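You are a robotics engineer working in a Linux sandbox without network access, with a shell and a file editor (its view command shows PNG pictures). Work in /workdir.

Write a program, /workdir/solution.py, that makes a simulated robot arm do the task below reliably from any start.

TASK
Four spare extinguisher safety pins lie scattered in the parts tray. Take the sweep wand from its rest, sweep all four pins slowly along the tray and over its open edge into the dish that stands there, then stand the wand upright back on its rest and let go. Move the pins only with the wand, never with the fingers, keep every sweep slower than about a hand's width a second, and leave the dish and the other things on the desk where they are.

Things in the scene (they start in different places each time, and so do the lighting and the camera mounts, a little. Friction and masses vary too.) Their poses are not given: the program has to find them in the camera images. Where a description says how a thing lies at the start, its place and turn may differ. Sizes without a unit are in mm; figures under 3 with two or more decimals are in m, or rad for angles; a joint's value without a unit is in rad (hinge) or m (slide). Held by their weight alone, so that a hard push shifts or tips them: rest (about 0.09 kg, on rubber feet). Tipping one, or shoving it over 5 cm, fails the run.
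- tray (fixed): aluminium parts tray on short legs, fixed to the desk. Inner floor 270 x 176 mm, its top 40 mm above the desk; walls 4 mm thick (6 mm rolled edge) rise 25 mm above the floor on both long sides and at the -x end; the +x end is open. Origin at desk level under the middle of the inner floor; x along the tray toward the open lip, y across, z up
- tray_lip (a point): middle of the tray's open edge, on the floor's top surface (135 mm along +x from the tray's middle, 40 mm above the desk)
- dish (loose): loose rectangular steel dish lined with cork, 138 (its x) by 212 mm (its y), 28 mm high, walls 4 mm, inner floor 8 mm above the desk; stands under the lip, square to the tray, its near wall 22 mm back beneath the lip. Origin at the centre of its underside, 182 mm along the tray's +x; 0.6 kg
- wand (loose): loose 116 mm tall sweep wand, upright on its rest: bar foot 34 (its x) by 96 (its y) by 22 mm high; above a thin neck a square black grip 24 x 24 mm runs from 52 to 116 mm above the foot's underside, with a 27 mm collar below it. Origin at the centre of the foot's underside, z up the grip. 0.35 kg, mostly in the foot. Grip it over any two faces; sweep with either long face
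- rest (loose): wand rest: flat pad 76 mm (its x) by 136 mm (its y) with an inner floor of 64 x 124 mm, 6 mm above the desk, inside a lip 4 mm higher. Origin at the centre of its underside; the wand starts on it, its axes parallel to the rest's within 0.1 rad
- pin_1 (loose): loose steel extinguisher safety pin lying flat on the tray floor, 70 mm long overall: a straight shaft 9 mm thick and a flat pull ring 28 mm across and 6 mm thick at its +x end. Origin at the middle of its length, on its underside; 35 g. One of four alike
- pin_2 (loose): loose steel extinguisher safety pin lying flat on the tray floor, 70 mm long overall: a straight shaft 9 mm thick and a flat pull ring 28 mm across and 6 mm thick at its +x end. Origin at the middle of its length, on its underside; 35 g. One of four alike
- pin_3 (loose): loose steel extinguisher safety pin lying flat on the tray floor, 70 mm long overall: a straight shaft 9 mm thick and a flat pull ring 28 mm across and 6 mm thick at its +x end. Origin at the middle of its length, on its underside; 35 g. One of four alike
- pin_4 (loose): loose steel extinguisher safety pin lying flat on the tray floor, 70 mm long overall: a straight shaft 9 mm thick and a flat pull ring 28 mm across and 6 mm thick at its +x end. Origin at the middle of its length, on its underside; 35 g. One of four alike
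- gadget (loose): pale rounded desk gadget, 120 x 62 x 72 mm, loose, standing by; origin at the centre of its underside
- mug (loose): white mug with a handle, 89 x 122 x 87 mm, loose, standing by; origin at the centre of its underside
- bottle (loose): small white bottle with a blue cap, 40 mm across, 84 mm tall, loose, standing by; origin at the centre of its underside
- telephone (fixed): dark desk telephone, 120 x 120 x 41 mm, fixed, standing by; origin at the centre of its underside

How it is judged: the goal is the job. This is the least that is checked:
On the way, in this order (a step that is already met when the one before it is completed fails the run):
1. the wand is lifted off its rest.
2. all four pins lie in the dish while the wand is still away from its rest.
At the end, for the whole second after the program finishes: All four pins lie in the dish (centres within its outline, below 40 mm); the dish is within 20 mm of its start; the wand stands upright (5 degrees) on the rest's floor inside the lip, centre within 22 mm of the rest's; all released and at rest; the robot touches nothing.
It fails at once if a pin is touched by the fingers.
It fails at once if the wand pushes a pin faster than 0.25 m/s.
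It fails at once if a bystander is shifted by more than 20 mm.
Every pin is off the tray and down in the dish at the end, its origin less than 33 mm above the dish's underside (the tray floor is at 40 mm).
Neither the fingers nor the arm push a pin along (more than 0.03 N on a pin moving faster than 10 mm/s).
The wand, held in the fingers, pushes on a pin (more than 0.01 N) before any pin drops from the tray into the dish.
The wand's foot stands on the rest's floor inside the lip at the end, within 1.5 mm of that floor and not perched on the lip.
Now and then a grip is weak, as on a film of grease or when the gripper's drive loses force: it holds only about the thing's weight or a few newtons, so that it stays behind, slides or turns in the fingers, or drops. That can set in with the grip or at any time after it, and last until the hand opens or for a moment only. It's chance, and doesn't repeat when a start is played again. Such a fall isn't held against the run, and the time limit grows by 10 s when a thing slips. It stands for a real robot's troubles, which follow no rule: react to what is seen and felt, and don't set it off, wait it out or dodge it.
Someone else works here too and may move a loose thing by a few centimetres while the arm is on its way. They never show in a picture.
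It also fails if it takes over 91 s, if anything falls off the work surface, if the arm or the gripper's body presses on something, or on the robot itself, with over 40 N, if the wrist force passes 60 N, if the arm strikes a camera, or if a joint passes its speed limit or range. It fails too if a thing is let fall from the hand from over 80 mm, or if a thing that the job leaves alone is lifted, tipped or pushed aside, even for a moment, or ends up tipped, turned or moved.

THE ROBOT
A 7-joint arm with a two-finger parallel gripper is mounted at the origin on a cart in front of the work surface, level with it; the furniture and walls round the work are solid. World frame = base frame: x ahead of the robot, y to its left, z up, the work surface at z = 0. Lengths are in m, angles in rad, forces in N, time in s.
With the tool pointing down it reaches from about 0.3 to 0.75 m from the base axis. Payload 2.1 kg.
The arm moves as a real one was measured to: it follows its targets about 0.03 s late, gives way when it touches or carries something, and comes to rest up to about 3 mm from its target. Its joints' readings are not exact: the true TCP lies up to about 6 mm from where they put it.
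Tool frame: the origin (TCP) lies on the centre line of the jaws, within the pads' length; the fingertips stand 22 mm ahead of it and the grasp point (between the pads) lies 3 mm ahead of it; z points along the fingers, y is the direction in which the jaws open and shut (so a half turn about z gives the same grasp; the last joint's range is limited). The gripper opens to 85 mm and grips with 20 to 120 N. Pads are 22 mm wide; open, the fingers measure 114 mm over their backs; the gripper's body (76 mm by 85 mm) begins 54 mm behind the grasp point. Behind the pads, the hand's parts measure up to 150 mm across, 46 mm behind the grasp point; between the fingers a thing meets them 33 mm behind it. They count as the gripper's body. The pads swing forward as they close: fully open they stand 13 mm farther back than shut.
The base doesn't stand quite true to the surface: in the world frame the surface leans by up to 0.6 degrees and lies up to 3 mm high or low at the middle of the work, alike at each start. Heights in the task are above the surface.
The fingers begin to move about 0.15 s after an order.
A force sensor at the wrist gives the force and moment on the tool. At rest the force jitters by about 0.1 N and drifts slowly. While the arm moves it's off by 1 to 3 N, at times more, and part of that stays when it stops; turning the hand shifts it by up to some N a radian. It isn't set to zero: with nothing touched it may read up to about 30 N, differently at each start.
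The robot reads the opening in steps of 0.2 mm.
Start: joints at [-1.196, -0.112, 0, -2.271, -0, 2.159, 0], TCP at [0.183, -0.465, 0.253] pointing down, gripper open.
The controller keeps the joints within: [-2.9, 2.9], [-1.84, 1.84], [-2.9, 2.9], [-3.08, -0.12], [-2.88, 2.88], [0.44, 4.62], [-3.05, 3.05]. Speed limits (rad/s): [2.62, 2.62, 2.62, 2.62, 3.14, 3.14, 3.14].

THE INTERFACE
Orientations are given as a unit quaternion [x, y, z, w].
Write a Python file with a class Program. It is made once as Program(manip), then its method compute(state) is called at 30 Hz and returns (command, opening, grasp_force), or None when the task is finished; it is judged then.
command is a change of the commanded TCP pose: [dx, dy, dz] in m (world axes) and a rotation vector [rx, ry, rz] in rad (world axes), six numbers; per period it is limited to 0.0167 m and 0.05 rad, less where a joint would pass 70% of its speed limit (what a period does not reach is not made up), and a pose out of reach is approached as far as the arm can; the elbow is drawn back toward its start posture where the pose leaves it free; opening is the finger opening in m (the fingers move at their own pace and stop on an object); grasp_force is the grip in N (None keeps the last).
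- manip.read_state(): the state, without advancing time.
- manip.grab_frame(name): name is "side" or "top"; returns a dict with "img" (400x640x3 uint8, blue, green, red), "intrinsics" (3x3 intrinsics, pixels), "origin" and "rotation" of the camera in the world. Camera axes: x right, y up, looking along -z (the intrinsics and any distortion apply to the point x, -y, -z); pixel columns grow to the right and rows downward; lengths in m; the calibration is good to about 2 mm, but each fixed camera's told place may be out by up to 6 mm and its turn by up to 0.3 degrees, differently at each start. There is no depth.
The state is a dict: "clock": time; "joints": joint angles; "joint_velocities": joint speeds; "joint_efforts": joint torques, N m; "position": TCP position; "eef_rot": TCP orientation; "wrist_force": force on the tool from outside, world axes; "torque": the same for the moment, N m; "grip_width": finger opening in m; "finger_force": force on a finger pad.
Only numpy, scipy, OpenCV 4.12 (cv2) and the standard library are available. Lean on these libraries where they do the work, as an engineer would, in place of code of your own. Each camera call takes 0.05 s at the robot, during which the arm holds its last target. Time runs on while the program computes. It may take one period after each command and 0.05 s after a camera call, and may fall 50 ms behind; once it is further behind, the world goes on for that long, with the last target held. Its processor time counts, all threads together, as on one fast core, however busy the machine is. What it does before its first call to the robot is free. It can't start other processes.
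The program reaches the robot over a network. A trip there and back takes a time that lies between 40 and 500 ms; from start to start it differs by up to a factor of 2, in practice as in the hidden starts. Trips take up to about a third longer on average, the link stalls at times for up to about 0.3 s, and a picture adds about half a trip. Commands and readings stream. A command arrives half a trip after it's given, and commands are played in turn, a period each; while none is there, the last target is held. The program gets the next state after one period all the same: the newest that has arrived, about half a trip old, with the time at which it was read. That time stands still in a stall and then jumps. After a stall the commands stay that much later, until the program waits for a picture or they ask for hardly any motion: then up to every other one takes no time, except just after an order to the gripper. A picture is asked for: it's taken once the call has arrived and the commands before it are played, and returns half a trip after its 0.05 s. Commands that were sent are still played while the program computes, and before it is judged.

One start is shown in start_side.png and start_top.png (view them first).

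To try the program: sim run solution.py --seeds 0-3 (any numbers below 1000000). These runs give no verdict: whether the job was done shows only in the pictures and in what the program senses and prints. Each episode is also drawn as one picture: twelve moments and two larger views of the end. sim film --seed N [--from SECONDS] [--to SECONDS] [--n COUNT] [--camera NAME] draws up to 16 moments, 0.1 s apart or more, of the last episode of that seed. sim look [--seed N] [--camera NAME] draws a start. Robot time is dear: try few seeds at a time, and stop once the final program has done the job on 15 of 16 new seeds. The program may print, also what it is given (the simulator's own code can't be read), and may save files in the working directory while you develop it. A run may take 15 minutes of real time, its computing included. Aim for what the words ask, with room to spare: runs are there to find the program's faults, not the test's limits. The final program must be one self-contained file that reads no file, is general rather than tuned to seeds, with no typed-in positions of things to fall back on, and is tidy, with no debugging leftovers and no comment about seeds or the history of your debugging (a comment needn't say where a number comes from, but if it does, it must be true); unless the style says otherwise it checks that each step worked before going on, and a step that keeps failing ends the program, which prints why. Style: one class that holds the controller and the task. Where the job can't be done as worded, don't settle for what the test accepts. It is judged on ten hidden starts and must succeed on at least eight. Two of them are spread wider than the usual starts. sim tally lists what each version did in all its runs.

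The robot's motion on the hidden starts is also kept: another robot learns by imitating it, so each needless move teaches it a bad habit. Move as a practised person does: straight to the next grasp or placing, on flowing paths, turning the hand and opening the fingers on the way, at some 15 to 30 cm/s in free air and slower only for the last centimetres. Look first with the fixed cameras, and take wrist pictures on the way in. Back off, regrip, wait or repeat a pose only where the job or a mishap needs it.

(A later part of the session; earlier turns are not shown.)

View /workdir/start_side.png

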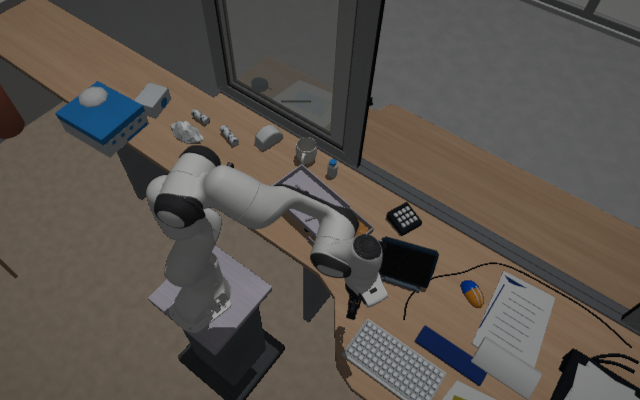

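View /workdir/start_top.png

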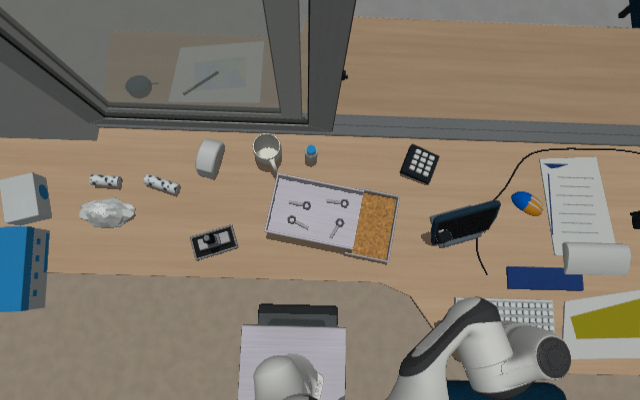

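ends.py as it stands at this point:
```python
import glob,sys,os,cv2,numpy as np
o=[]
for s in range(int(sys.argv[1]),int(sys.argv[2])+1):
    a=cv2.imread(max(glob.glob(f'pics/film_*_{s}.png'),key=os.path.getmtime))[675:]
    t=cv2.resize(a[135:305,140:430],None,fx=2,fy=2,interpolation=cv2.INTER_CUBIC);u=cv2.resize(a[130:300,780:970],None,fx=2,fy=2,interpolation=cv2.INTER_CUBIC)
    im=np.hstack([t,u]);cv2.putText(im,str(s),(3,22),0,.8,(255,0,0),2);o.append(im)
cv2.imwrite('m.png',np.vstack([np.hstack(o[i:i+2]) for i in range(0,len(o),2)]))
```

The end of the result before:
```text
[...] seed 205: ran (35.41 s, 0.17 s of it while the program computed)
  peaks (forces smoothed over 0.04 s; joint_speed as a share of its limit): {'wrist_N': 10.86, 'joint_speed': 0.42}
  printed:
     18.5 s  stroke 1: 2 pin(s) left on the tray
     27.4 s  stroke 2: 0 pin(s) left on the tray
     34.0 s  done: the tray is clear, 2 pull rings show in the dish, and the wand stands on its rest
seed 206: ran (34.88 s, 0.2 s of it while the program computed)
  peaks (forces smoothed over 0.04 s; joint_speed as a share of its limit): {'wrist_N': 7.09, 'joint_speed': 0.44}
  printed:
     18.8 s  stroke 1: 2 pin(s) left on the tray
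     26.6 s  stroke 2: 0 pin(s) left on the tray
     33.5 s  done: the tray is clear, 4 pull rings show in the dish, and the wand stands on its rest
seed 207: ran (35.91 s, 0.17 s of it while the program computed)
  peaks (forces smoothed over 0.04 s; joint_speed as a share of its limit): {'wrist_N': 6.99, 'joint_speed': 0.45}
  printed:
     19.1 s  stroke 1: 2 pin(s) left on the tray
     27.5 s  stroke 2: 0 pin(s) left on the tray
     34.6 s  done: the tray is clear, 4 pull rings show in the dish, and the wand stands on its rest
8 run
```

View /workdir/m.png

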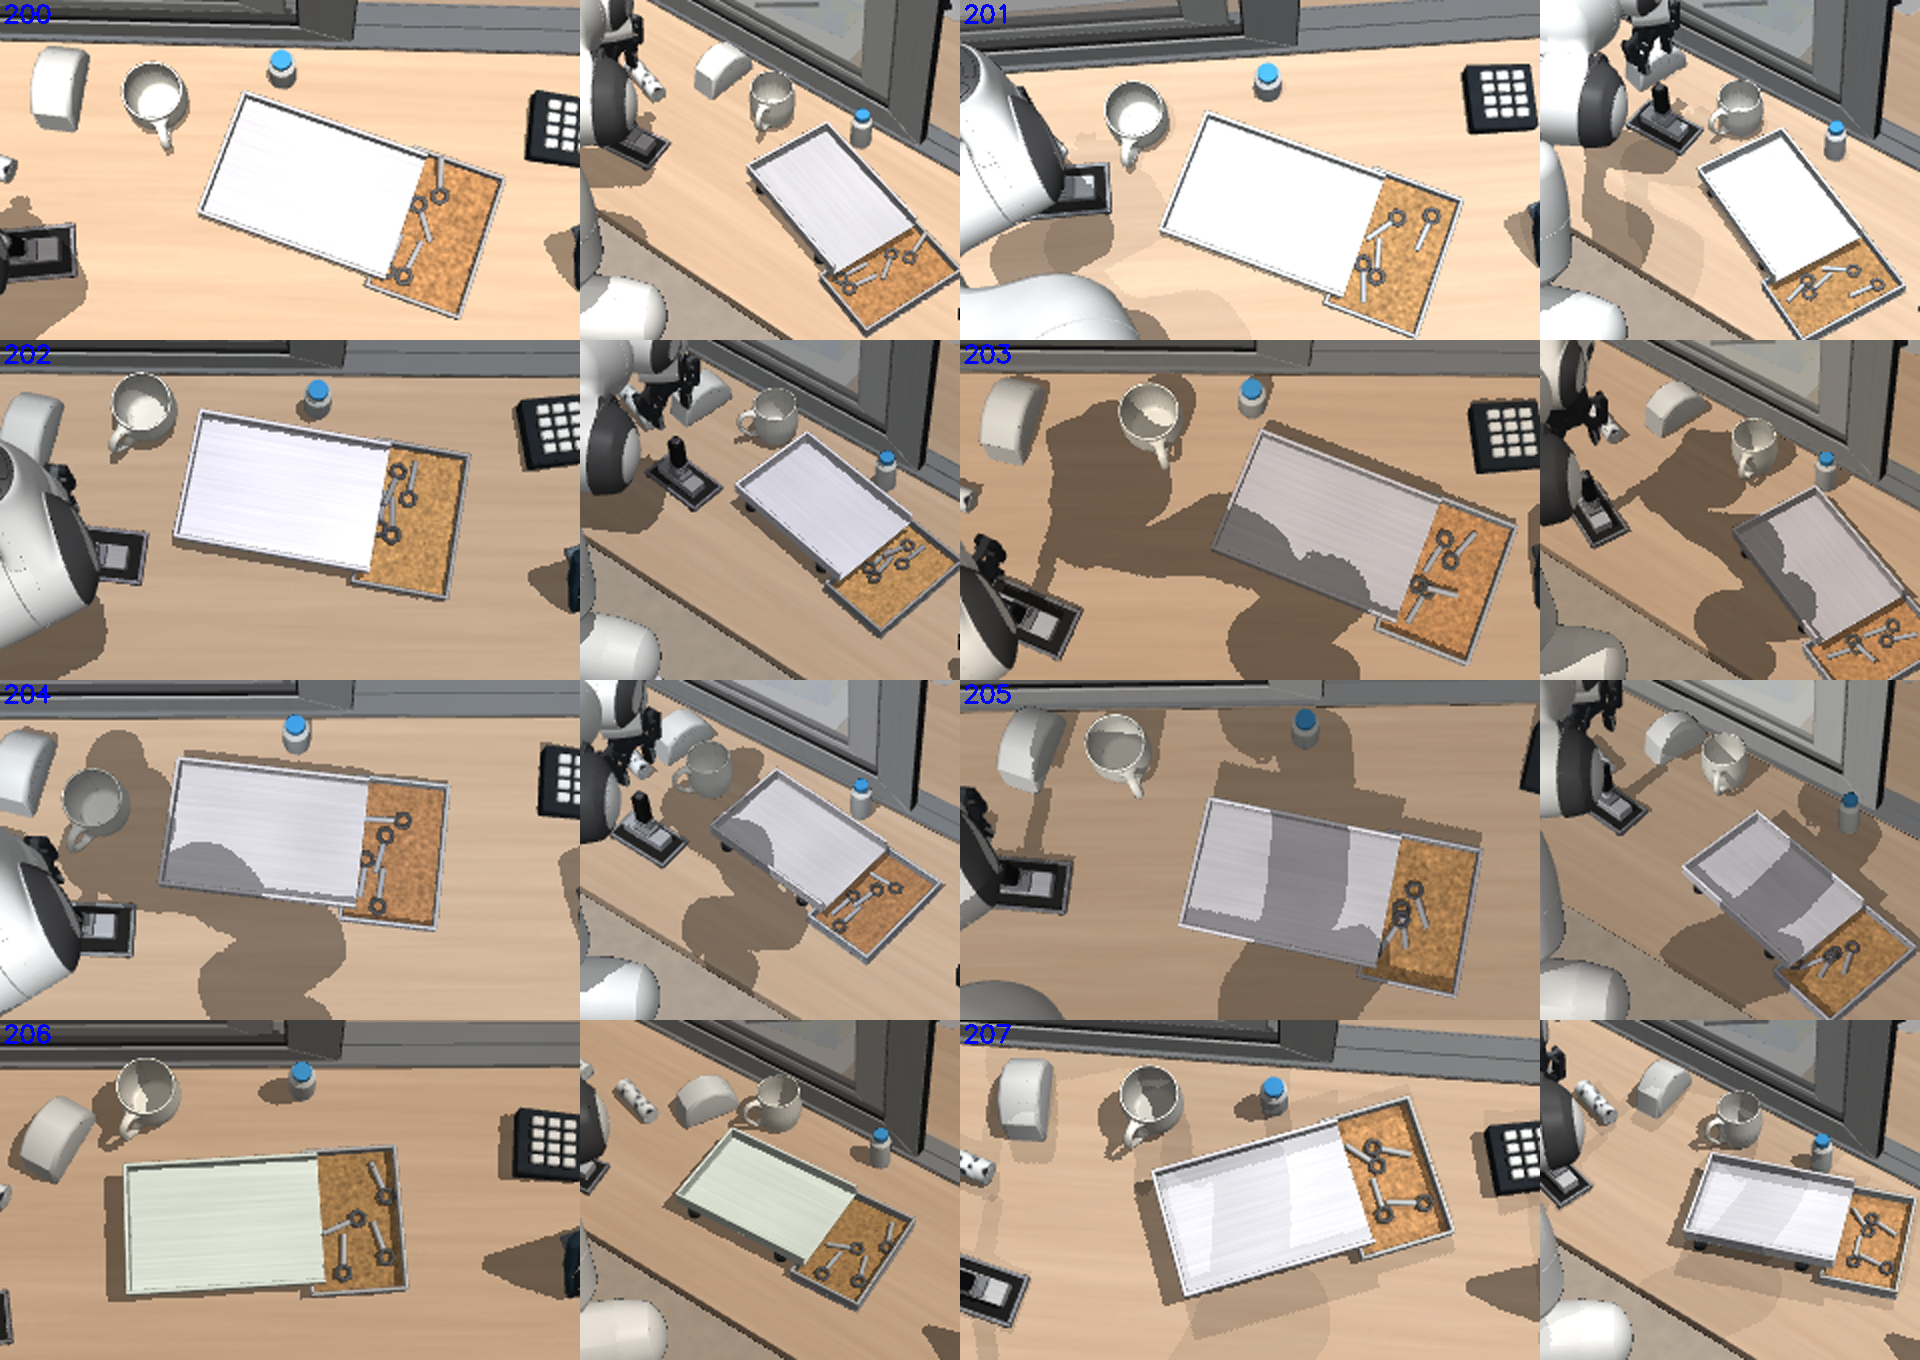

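```bash
cd /workdir; python3 - <<'E'
import subprocess,cv2,numpy as np,glob
def film(s,t,cam):
    return cv2.imread(subprocess.run(f'sim film --seed {s} --from {t[0]} --to {t[1]} --n 4 --camera {cam}',shell=True,capture_output=True,text=True).stdout.split()[-1])
rows=[]
for t in((16.3,17.2),(17.5,20.5),(25.0,25.6),(25.8,26.4)):
    a=film(205,t,'side');rows.append(np.hstack([cv2.resize(a[i*450+205:i*450+295,j*600+265:j*600+365],None,fx=4.6,fy=4.6,interpolation=cv2.INTER_CUBIC) for i in (0,1) for j in (0,1)]))
a=film(204,(0,26),'top');rows.append(np.hstack([cv2.resize(a[i*450+200:i*450+290,j*600+130:j*600+230],None,fx=4.6,fy=4.6,interpolation=cv2.INTER_CUBIC) for i in (0,1) for j in (0,1)]))
cv2.imwrite('m.png',np.vstack(rows))
cv2.imwrite('m0.png',cv2.resize(cv2.imread(glob.glob('pics/film_*_205.png')[0])[675:],None,fx=1.6,fy=1.6,interpolation=cv2.INTER_CUBIC))
E
```

View /workdir/m.png

View /workdir/m0.png

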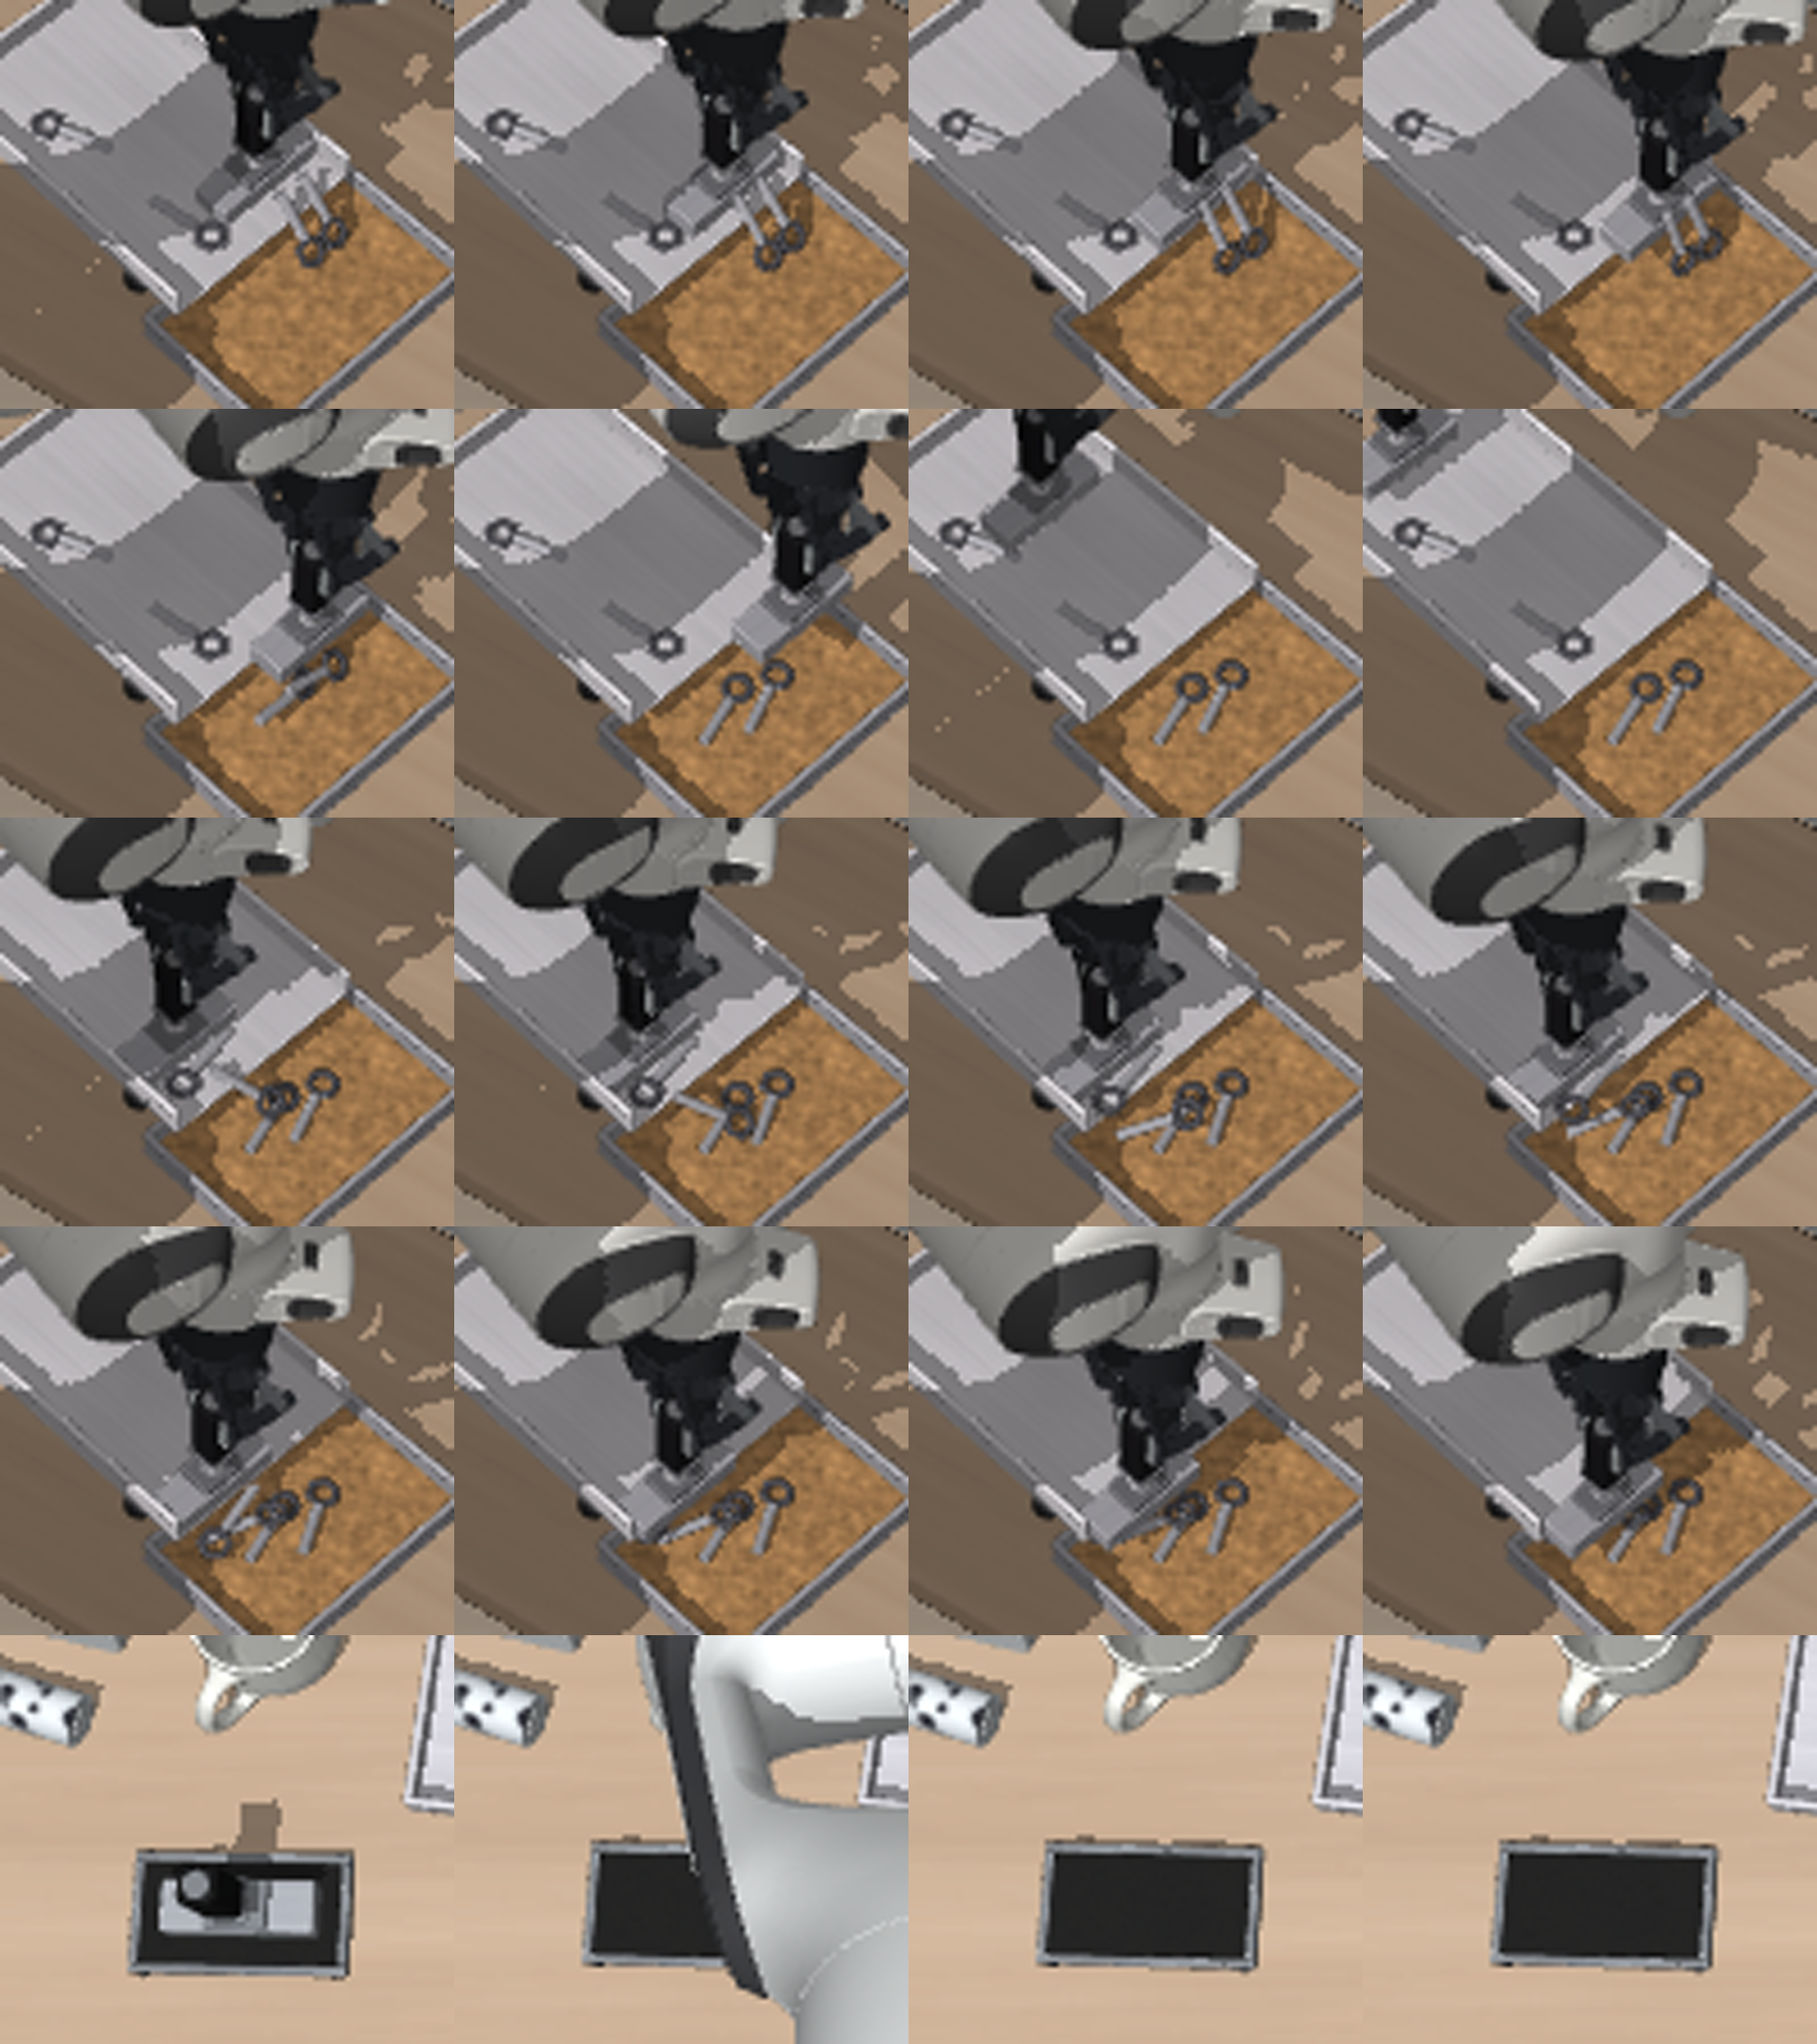

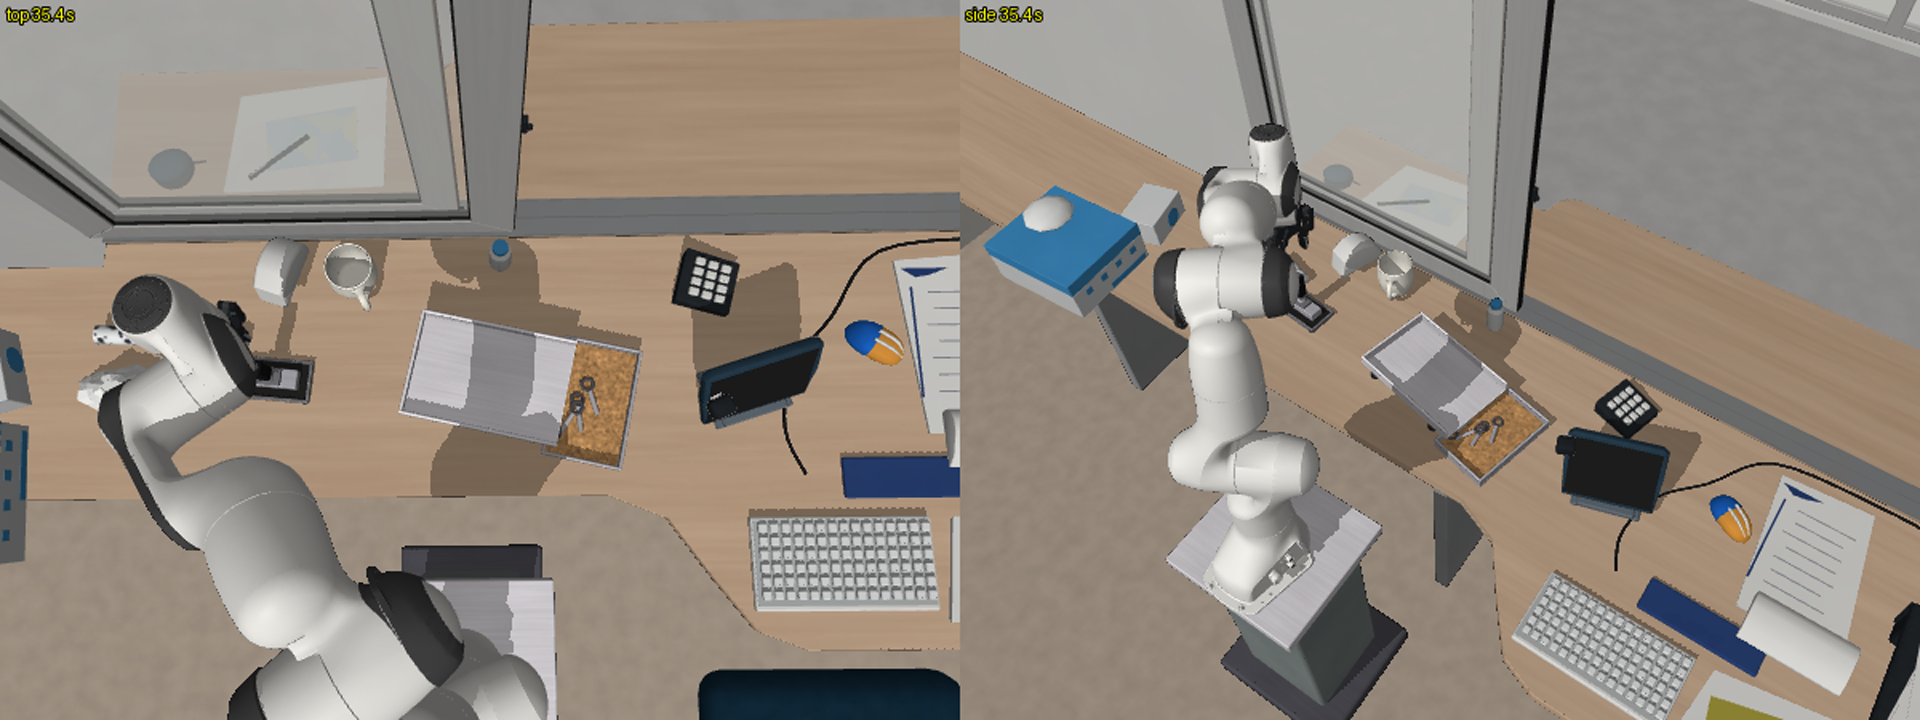

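```bash
cd /workdir; md5sum solution.py; sim run solution.py --seeds 208-215 | grep -v drawn; python3 ends.py 208 215
```

View /workdir/m.png

```text
615db2d6bf66ce8d0280d1a09597078c  solution.py
seed 208: ran (37.06 s, 0.17 s of it while the program computed)
  peaks (forces smoothed over 0.04 s; joint_speed as a share of its limit): {'wrist_N': 12.4, 'joint_speed': 0.38}
  printed:
     21.7 s  stroke 1: 1 pin(s) left on the tray
     28.1 s  stroke 2: 0 pin(s) left on the tray
     35.7 s  done: the tray is clear, 4 pull rings show in the dish, and the wand stands on its rest
seed 209: ran (51.0 s, 0.17 s of it while the program computed)
  peaks (forces smoothed over 0.04 s; joint_speed as a share of its limit): {'wrist_N': 8.53, 'joint_speed': 0.38}
  printed:
     18.2 s  stroke 1: 2 pin(s) left on the tray
     24.2 s  stroke 2: 1 pin(s) left on the tray
     34.8 s  stroke 3: 1 pin(s) left on the tray
     43.1 s  stroke 4: 0 pin(s) left on the tray
     49.7 s  done: the tray is clear, 4 pull rings show in the dish, and the wand stands on its rest
seed 210: ran (45.45 s, 0.18 s of it while the program computed)
  peaks (forces smoothed over 0.04 s; joint_speed as a share of its limit): {'wrist_N': 8.46, 'joint_speed': 0.41}
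  printed:
     11.5 s  the wand gives way at the tray's wall
     31.2 s  stroke 2: 1 pin(s) left on the tray
     36.9 s  stroke 3: 0 pin(s) left on the tray
     44.1 s  done: the tray is clear, 3 pull rings show in the dish, and the wand stands on its rest
seed 211: ran (37.37 s, 0.18 s of it while the program computed)
  peaks (forces smoothed over 0.04 s; joint_speed as a share of its limit): {'wrist_N': 12.89, 'joint_speed': 0.46}
  printed:
     19.2 s  stroke 1: 3 pin(s) left on the tray
     28.8 s  stroke 2: 0 pin(s) left on the tray
     36.0 s  done: the tray is clear, 4 pull rings show in the dish, and the wand stands on its rest
seed 212: ran (36.24 s, 0.18 s of it while the program computed)
  peaks (forces smoothed over 0.04 s; joint_speed as a share of its limit): {'wrist_N': 7.1, 'joint_speed': 0.39}
  printed:
     19.5 s  stroke 1: 2 pin(s) left on the tray
     28.0 s  stroke 2: 0 pin(s) left on the tray
     34.9 s  done: the tray is clear, 4 pull rings show in the dish, and the wand stands on its rest
seed 213: ran (33.07 s, 0.17 s of it while the program computed)
  peaks (forces smoothed over 0.04 s; joint_speed as a share of its limit): {'wrist_N': 5.76, 'joint_speed': 0.46}
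  printed:
     17.4 s  stroke 1: 2 pin(s) left on the tray
     25.5 s  stroke 2: 0 pin(s) left on the tray
     31.7 s  done: the tray is clear, 4 pull rings show in the dish, and the wand stands on its rest
seed 214: ran (34.21 s, 0.17 s of it while the program computed)
  peaks (forces smoothed over 0.04 s; joint_speed as a share of its limit): {'wrist_N': 7.51, 'joint_speed': 0.46}
  printed:
     18.7 s  stroke 1: 2 pin(s) left on the tray
     26.8 s  stroke 2: 0 pin(s) left on the tray
     32.9 s  done: the tray is clear, 4 pull rings show in the dish, and the wand stands on its rest
seed 215: ran (36.91 s, 0.35 s of it while the program computed)
  peaks (forces smoothed over 0.04 s; joint_speed as a share of its limit): {'wrist_N': 12.61, 'joint_speed': 0.46}
  printed:
     21.5 s  stroke 1: 1 pin(s) left on the tray
     28.2 s  stroke 2: 0 pin(s) left on the tray
     35.5 s  done: the tray is clear, 4 pull rings show in the dish, and the wand stands on its rest
8 run
```

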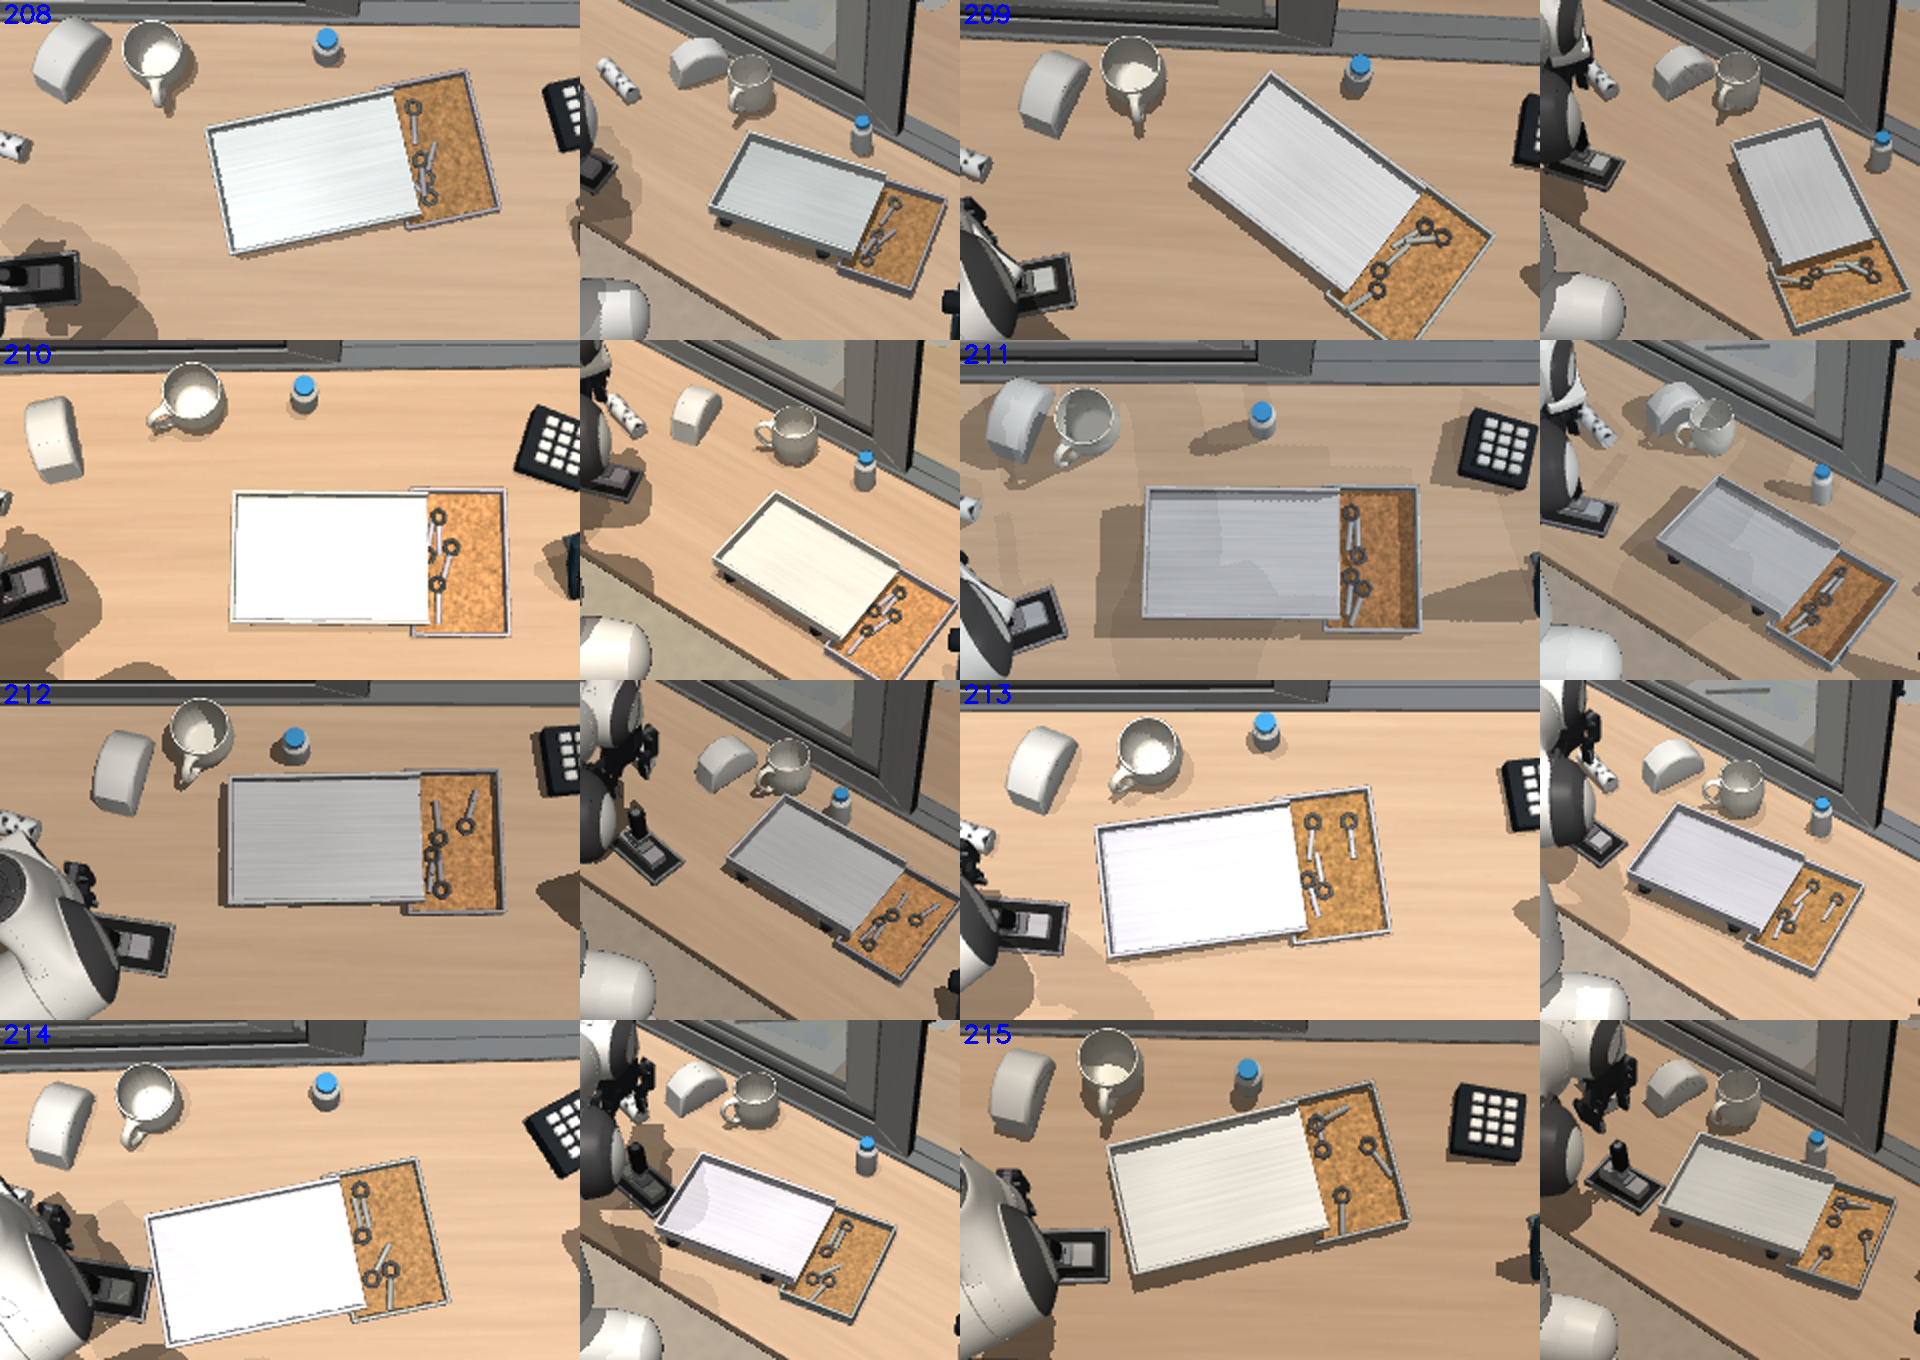

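```bash
cd /workdir && md5sum solution.py && sim tally | tail -25
```

```text
615db2d6bf66ce8d0280d1a09597078c  solution.py
versions 1-5: 20 runs
version 6, fault_a.py: 1 runs, on seeds 9; peak wrist force 6 N, highest fall 74 mm, largest shift of a thing to be left alone 0 mm
version 7, fault_b.py: 2 runs, on seeds 6; peak wrist force 16 N, highest fall 15 mm, largest shift of a thing to be left alone 0 mm
version 8, fault_c.py: 1 runs, on seeds 7; peak wrist force 12 N, highest fall 4 mm, largest shift of a thing to be left alone 0 mm
version 9, fault_d.py: 1 runs, on seeds 8; peak wrist force 17 N, highest fall 5 mm, largest shift of a thing to be left alone 0 mm
version 10, fault_e.py: 2 runs, on seeds 10,13; peak wrist force 12 N, highest fall 18 mm, largest shift of a thing to be left alone 2 mm
version 11, fault_c.py: 1 runs, on seeds 11; peak wrist force 7 N, highest fall 5 mm, largest shift of a thing to be left alone 0 mm
version 12, fault_d.py: 1 runs, on seeds 12; peak wrist force 8 N, highest fall 14 mm, largest shift of a thing to be left alone 0 mm
version 13, dbg.py: 8 runs, on seeds 20-27; peak wrist force 15 N, highest fall 6 mm, largest shift of a thing to be left alone 0 mm
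version 14, fault_m.py: 1 runs, on seeds 28; peak wrist force 7 N, highest fall 6 mm, largest shift of a thing to be left alone 0 mm
version 15, fault_r.py: 1 runs, on seeds 28; peak wrist force 21 N, highest fall 9 mm, largest shift of a thing to be left alone 0 mm
version 16, fault_j.py: 1 runs, on seeds 29; peak wrist force 12 N, highest fall 5 mm, largest shift of a thing to be left alone 0 mm
version 17, solution.py as it stands: 16 runs, on seeds 200-215; peak wrist force 13 N, highest fall 19 mm, largest shift of a thing to be left alone 2 mm
```

```bash
cd /workdir && sim tally --help 2>&1 | head -20; ls -t | head -20; grep -rlE "seed 2(0[0-9]|1[0-5])" /tmp/bash_jobs.*/*/stdout 2>/dev/null | while read f; do echo "== $f"; grep -iE "seed 2[01][0-9]|fall|slip|gives way|moved" "$f" | cut -c1-260; done | head -90
```

```text
usage: sim tally [-h] [program]

positional arguments:
  program

options:
  -h, --help  show this help message and exit
m.png
pics
m0.png
ends.py
solution.py
data
fault_j.py
fault_r.py
fault_m.py
t6.py
t5.py
t4.py
kick.py
strip.py
fault_d.py
fault_c.py
mkfake.sh
an.py
lg.py
fault_e.py
```

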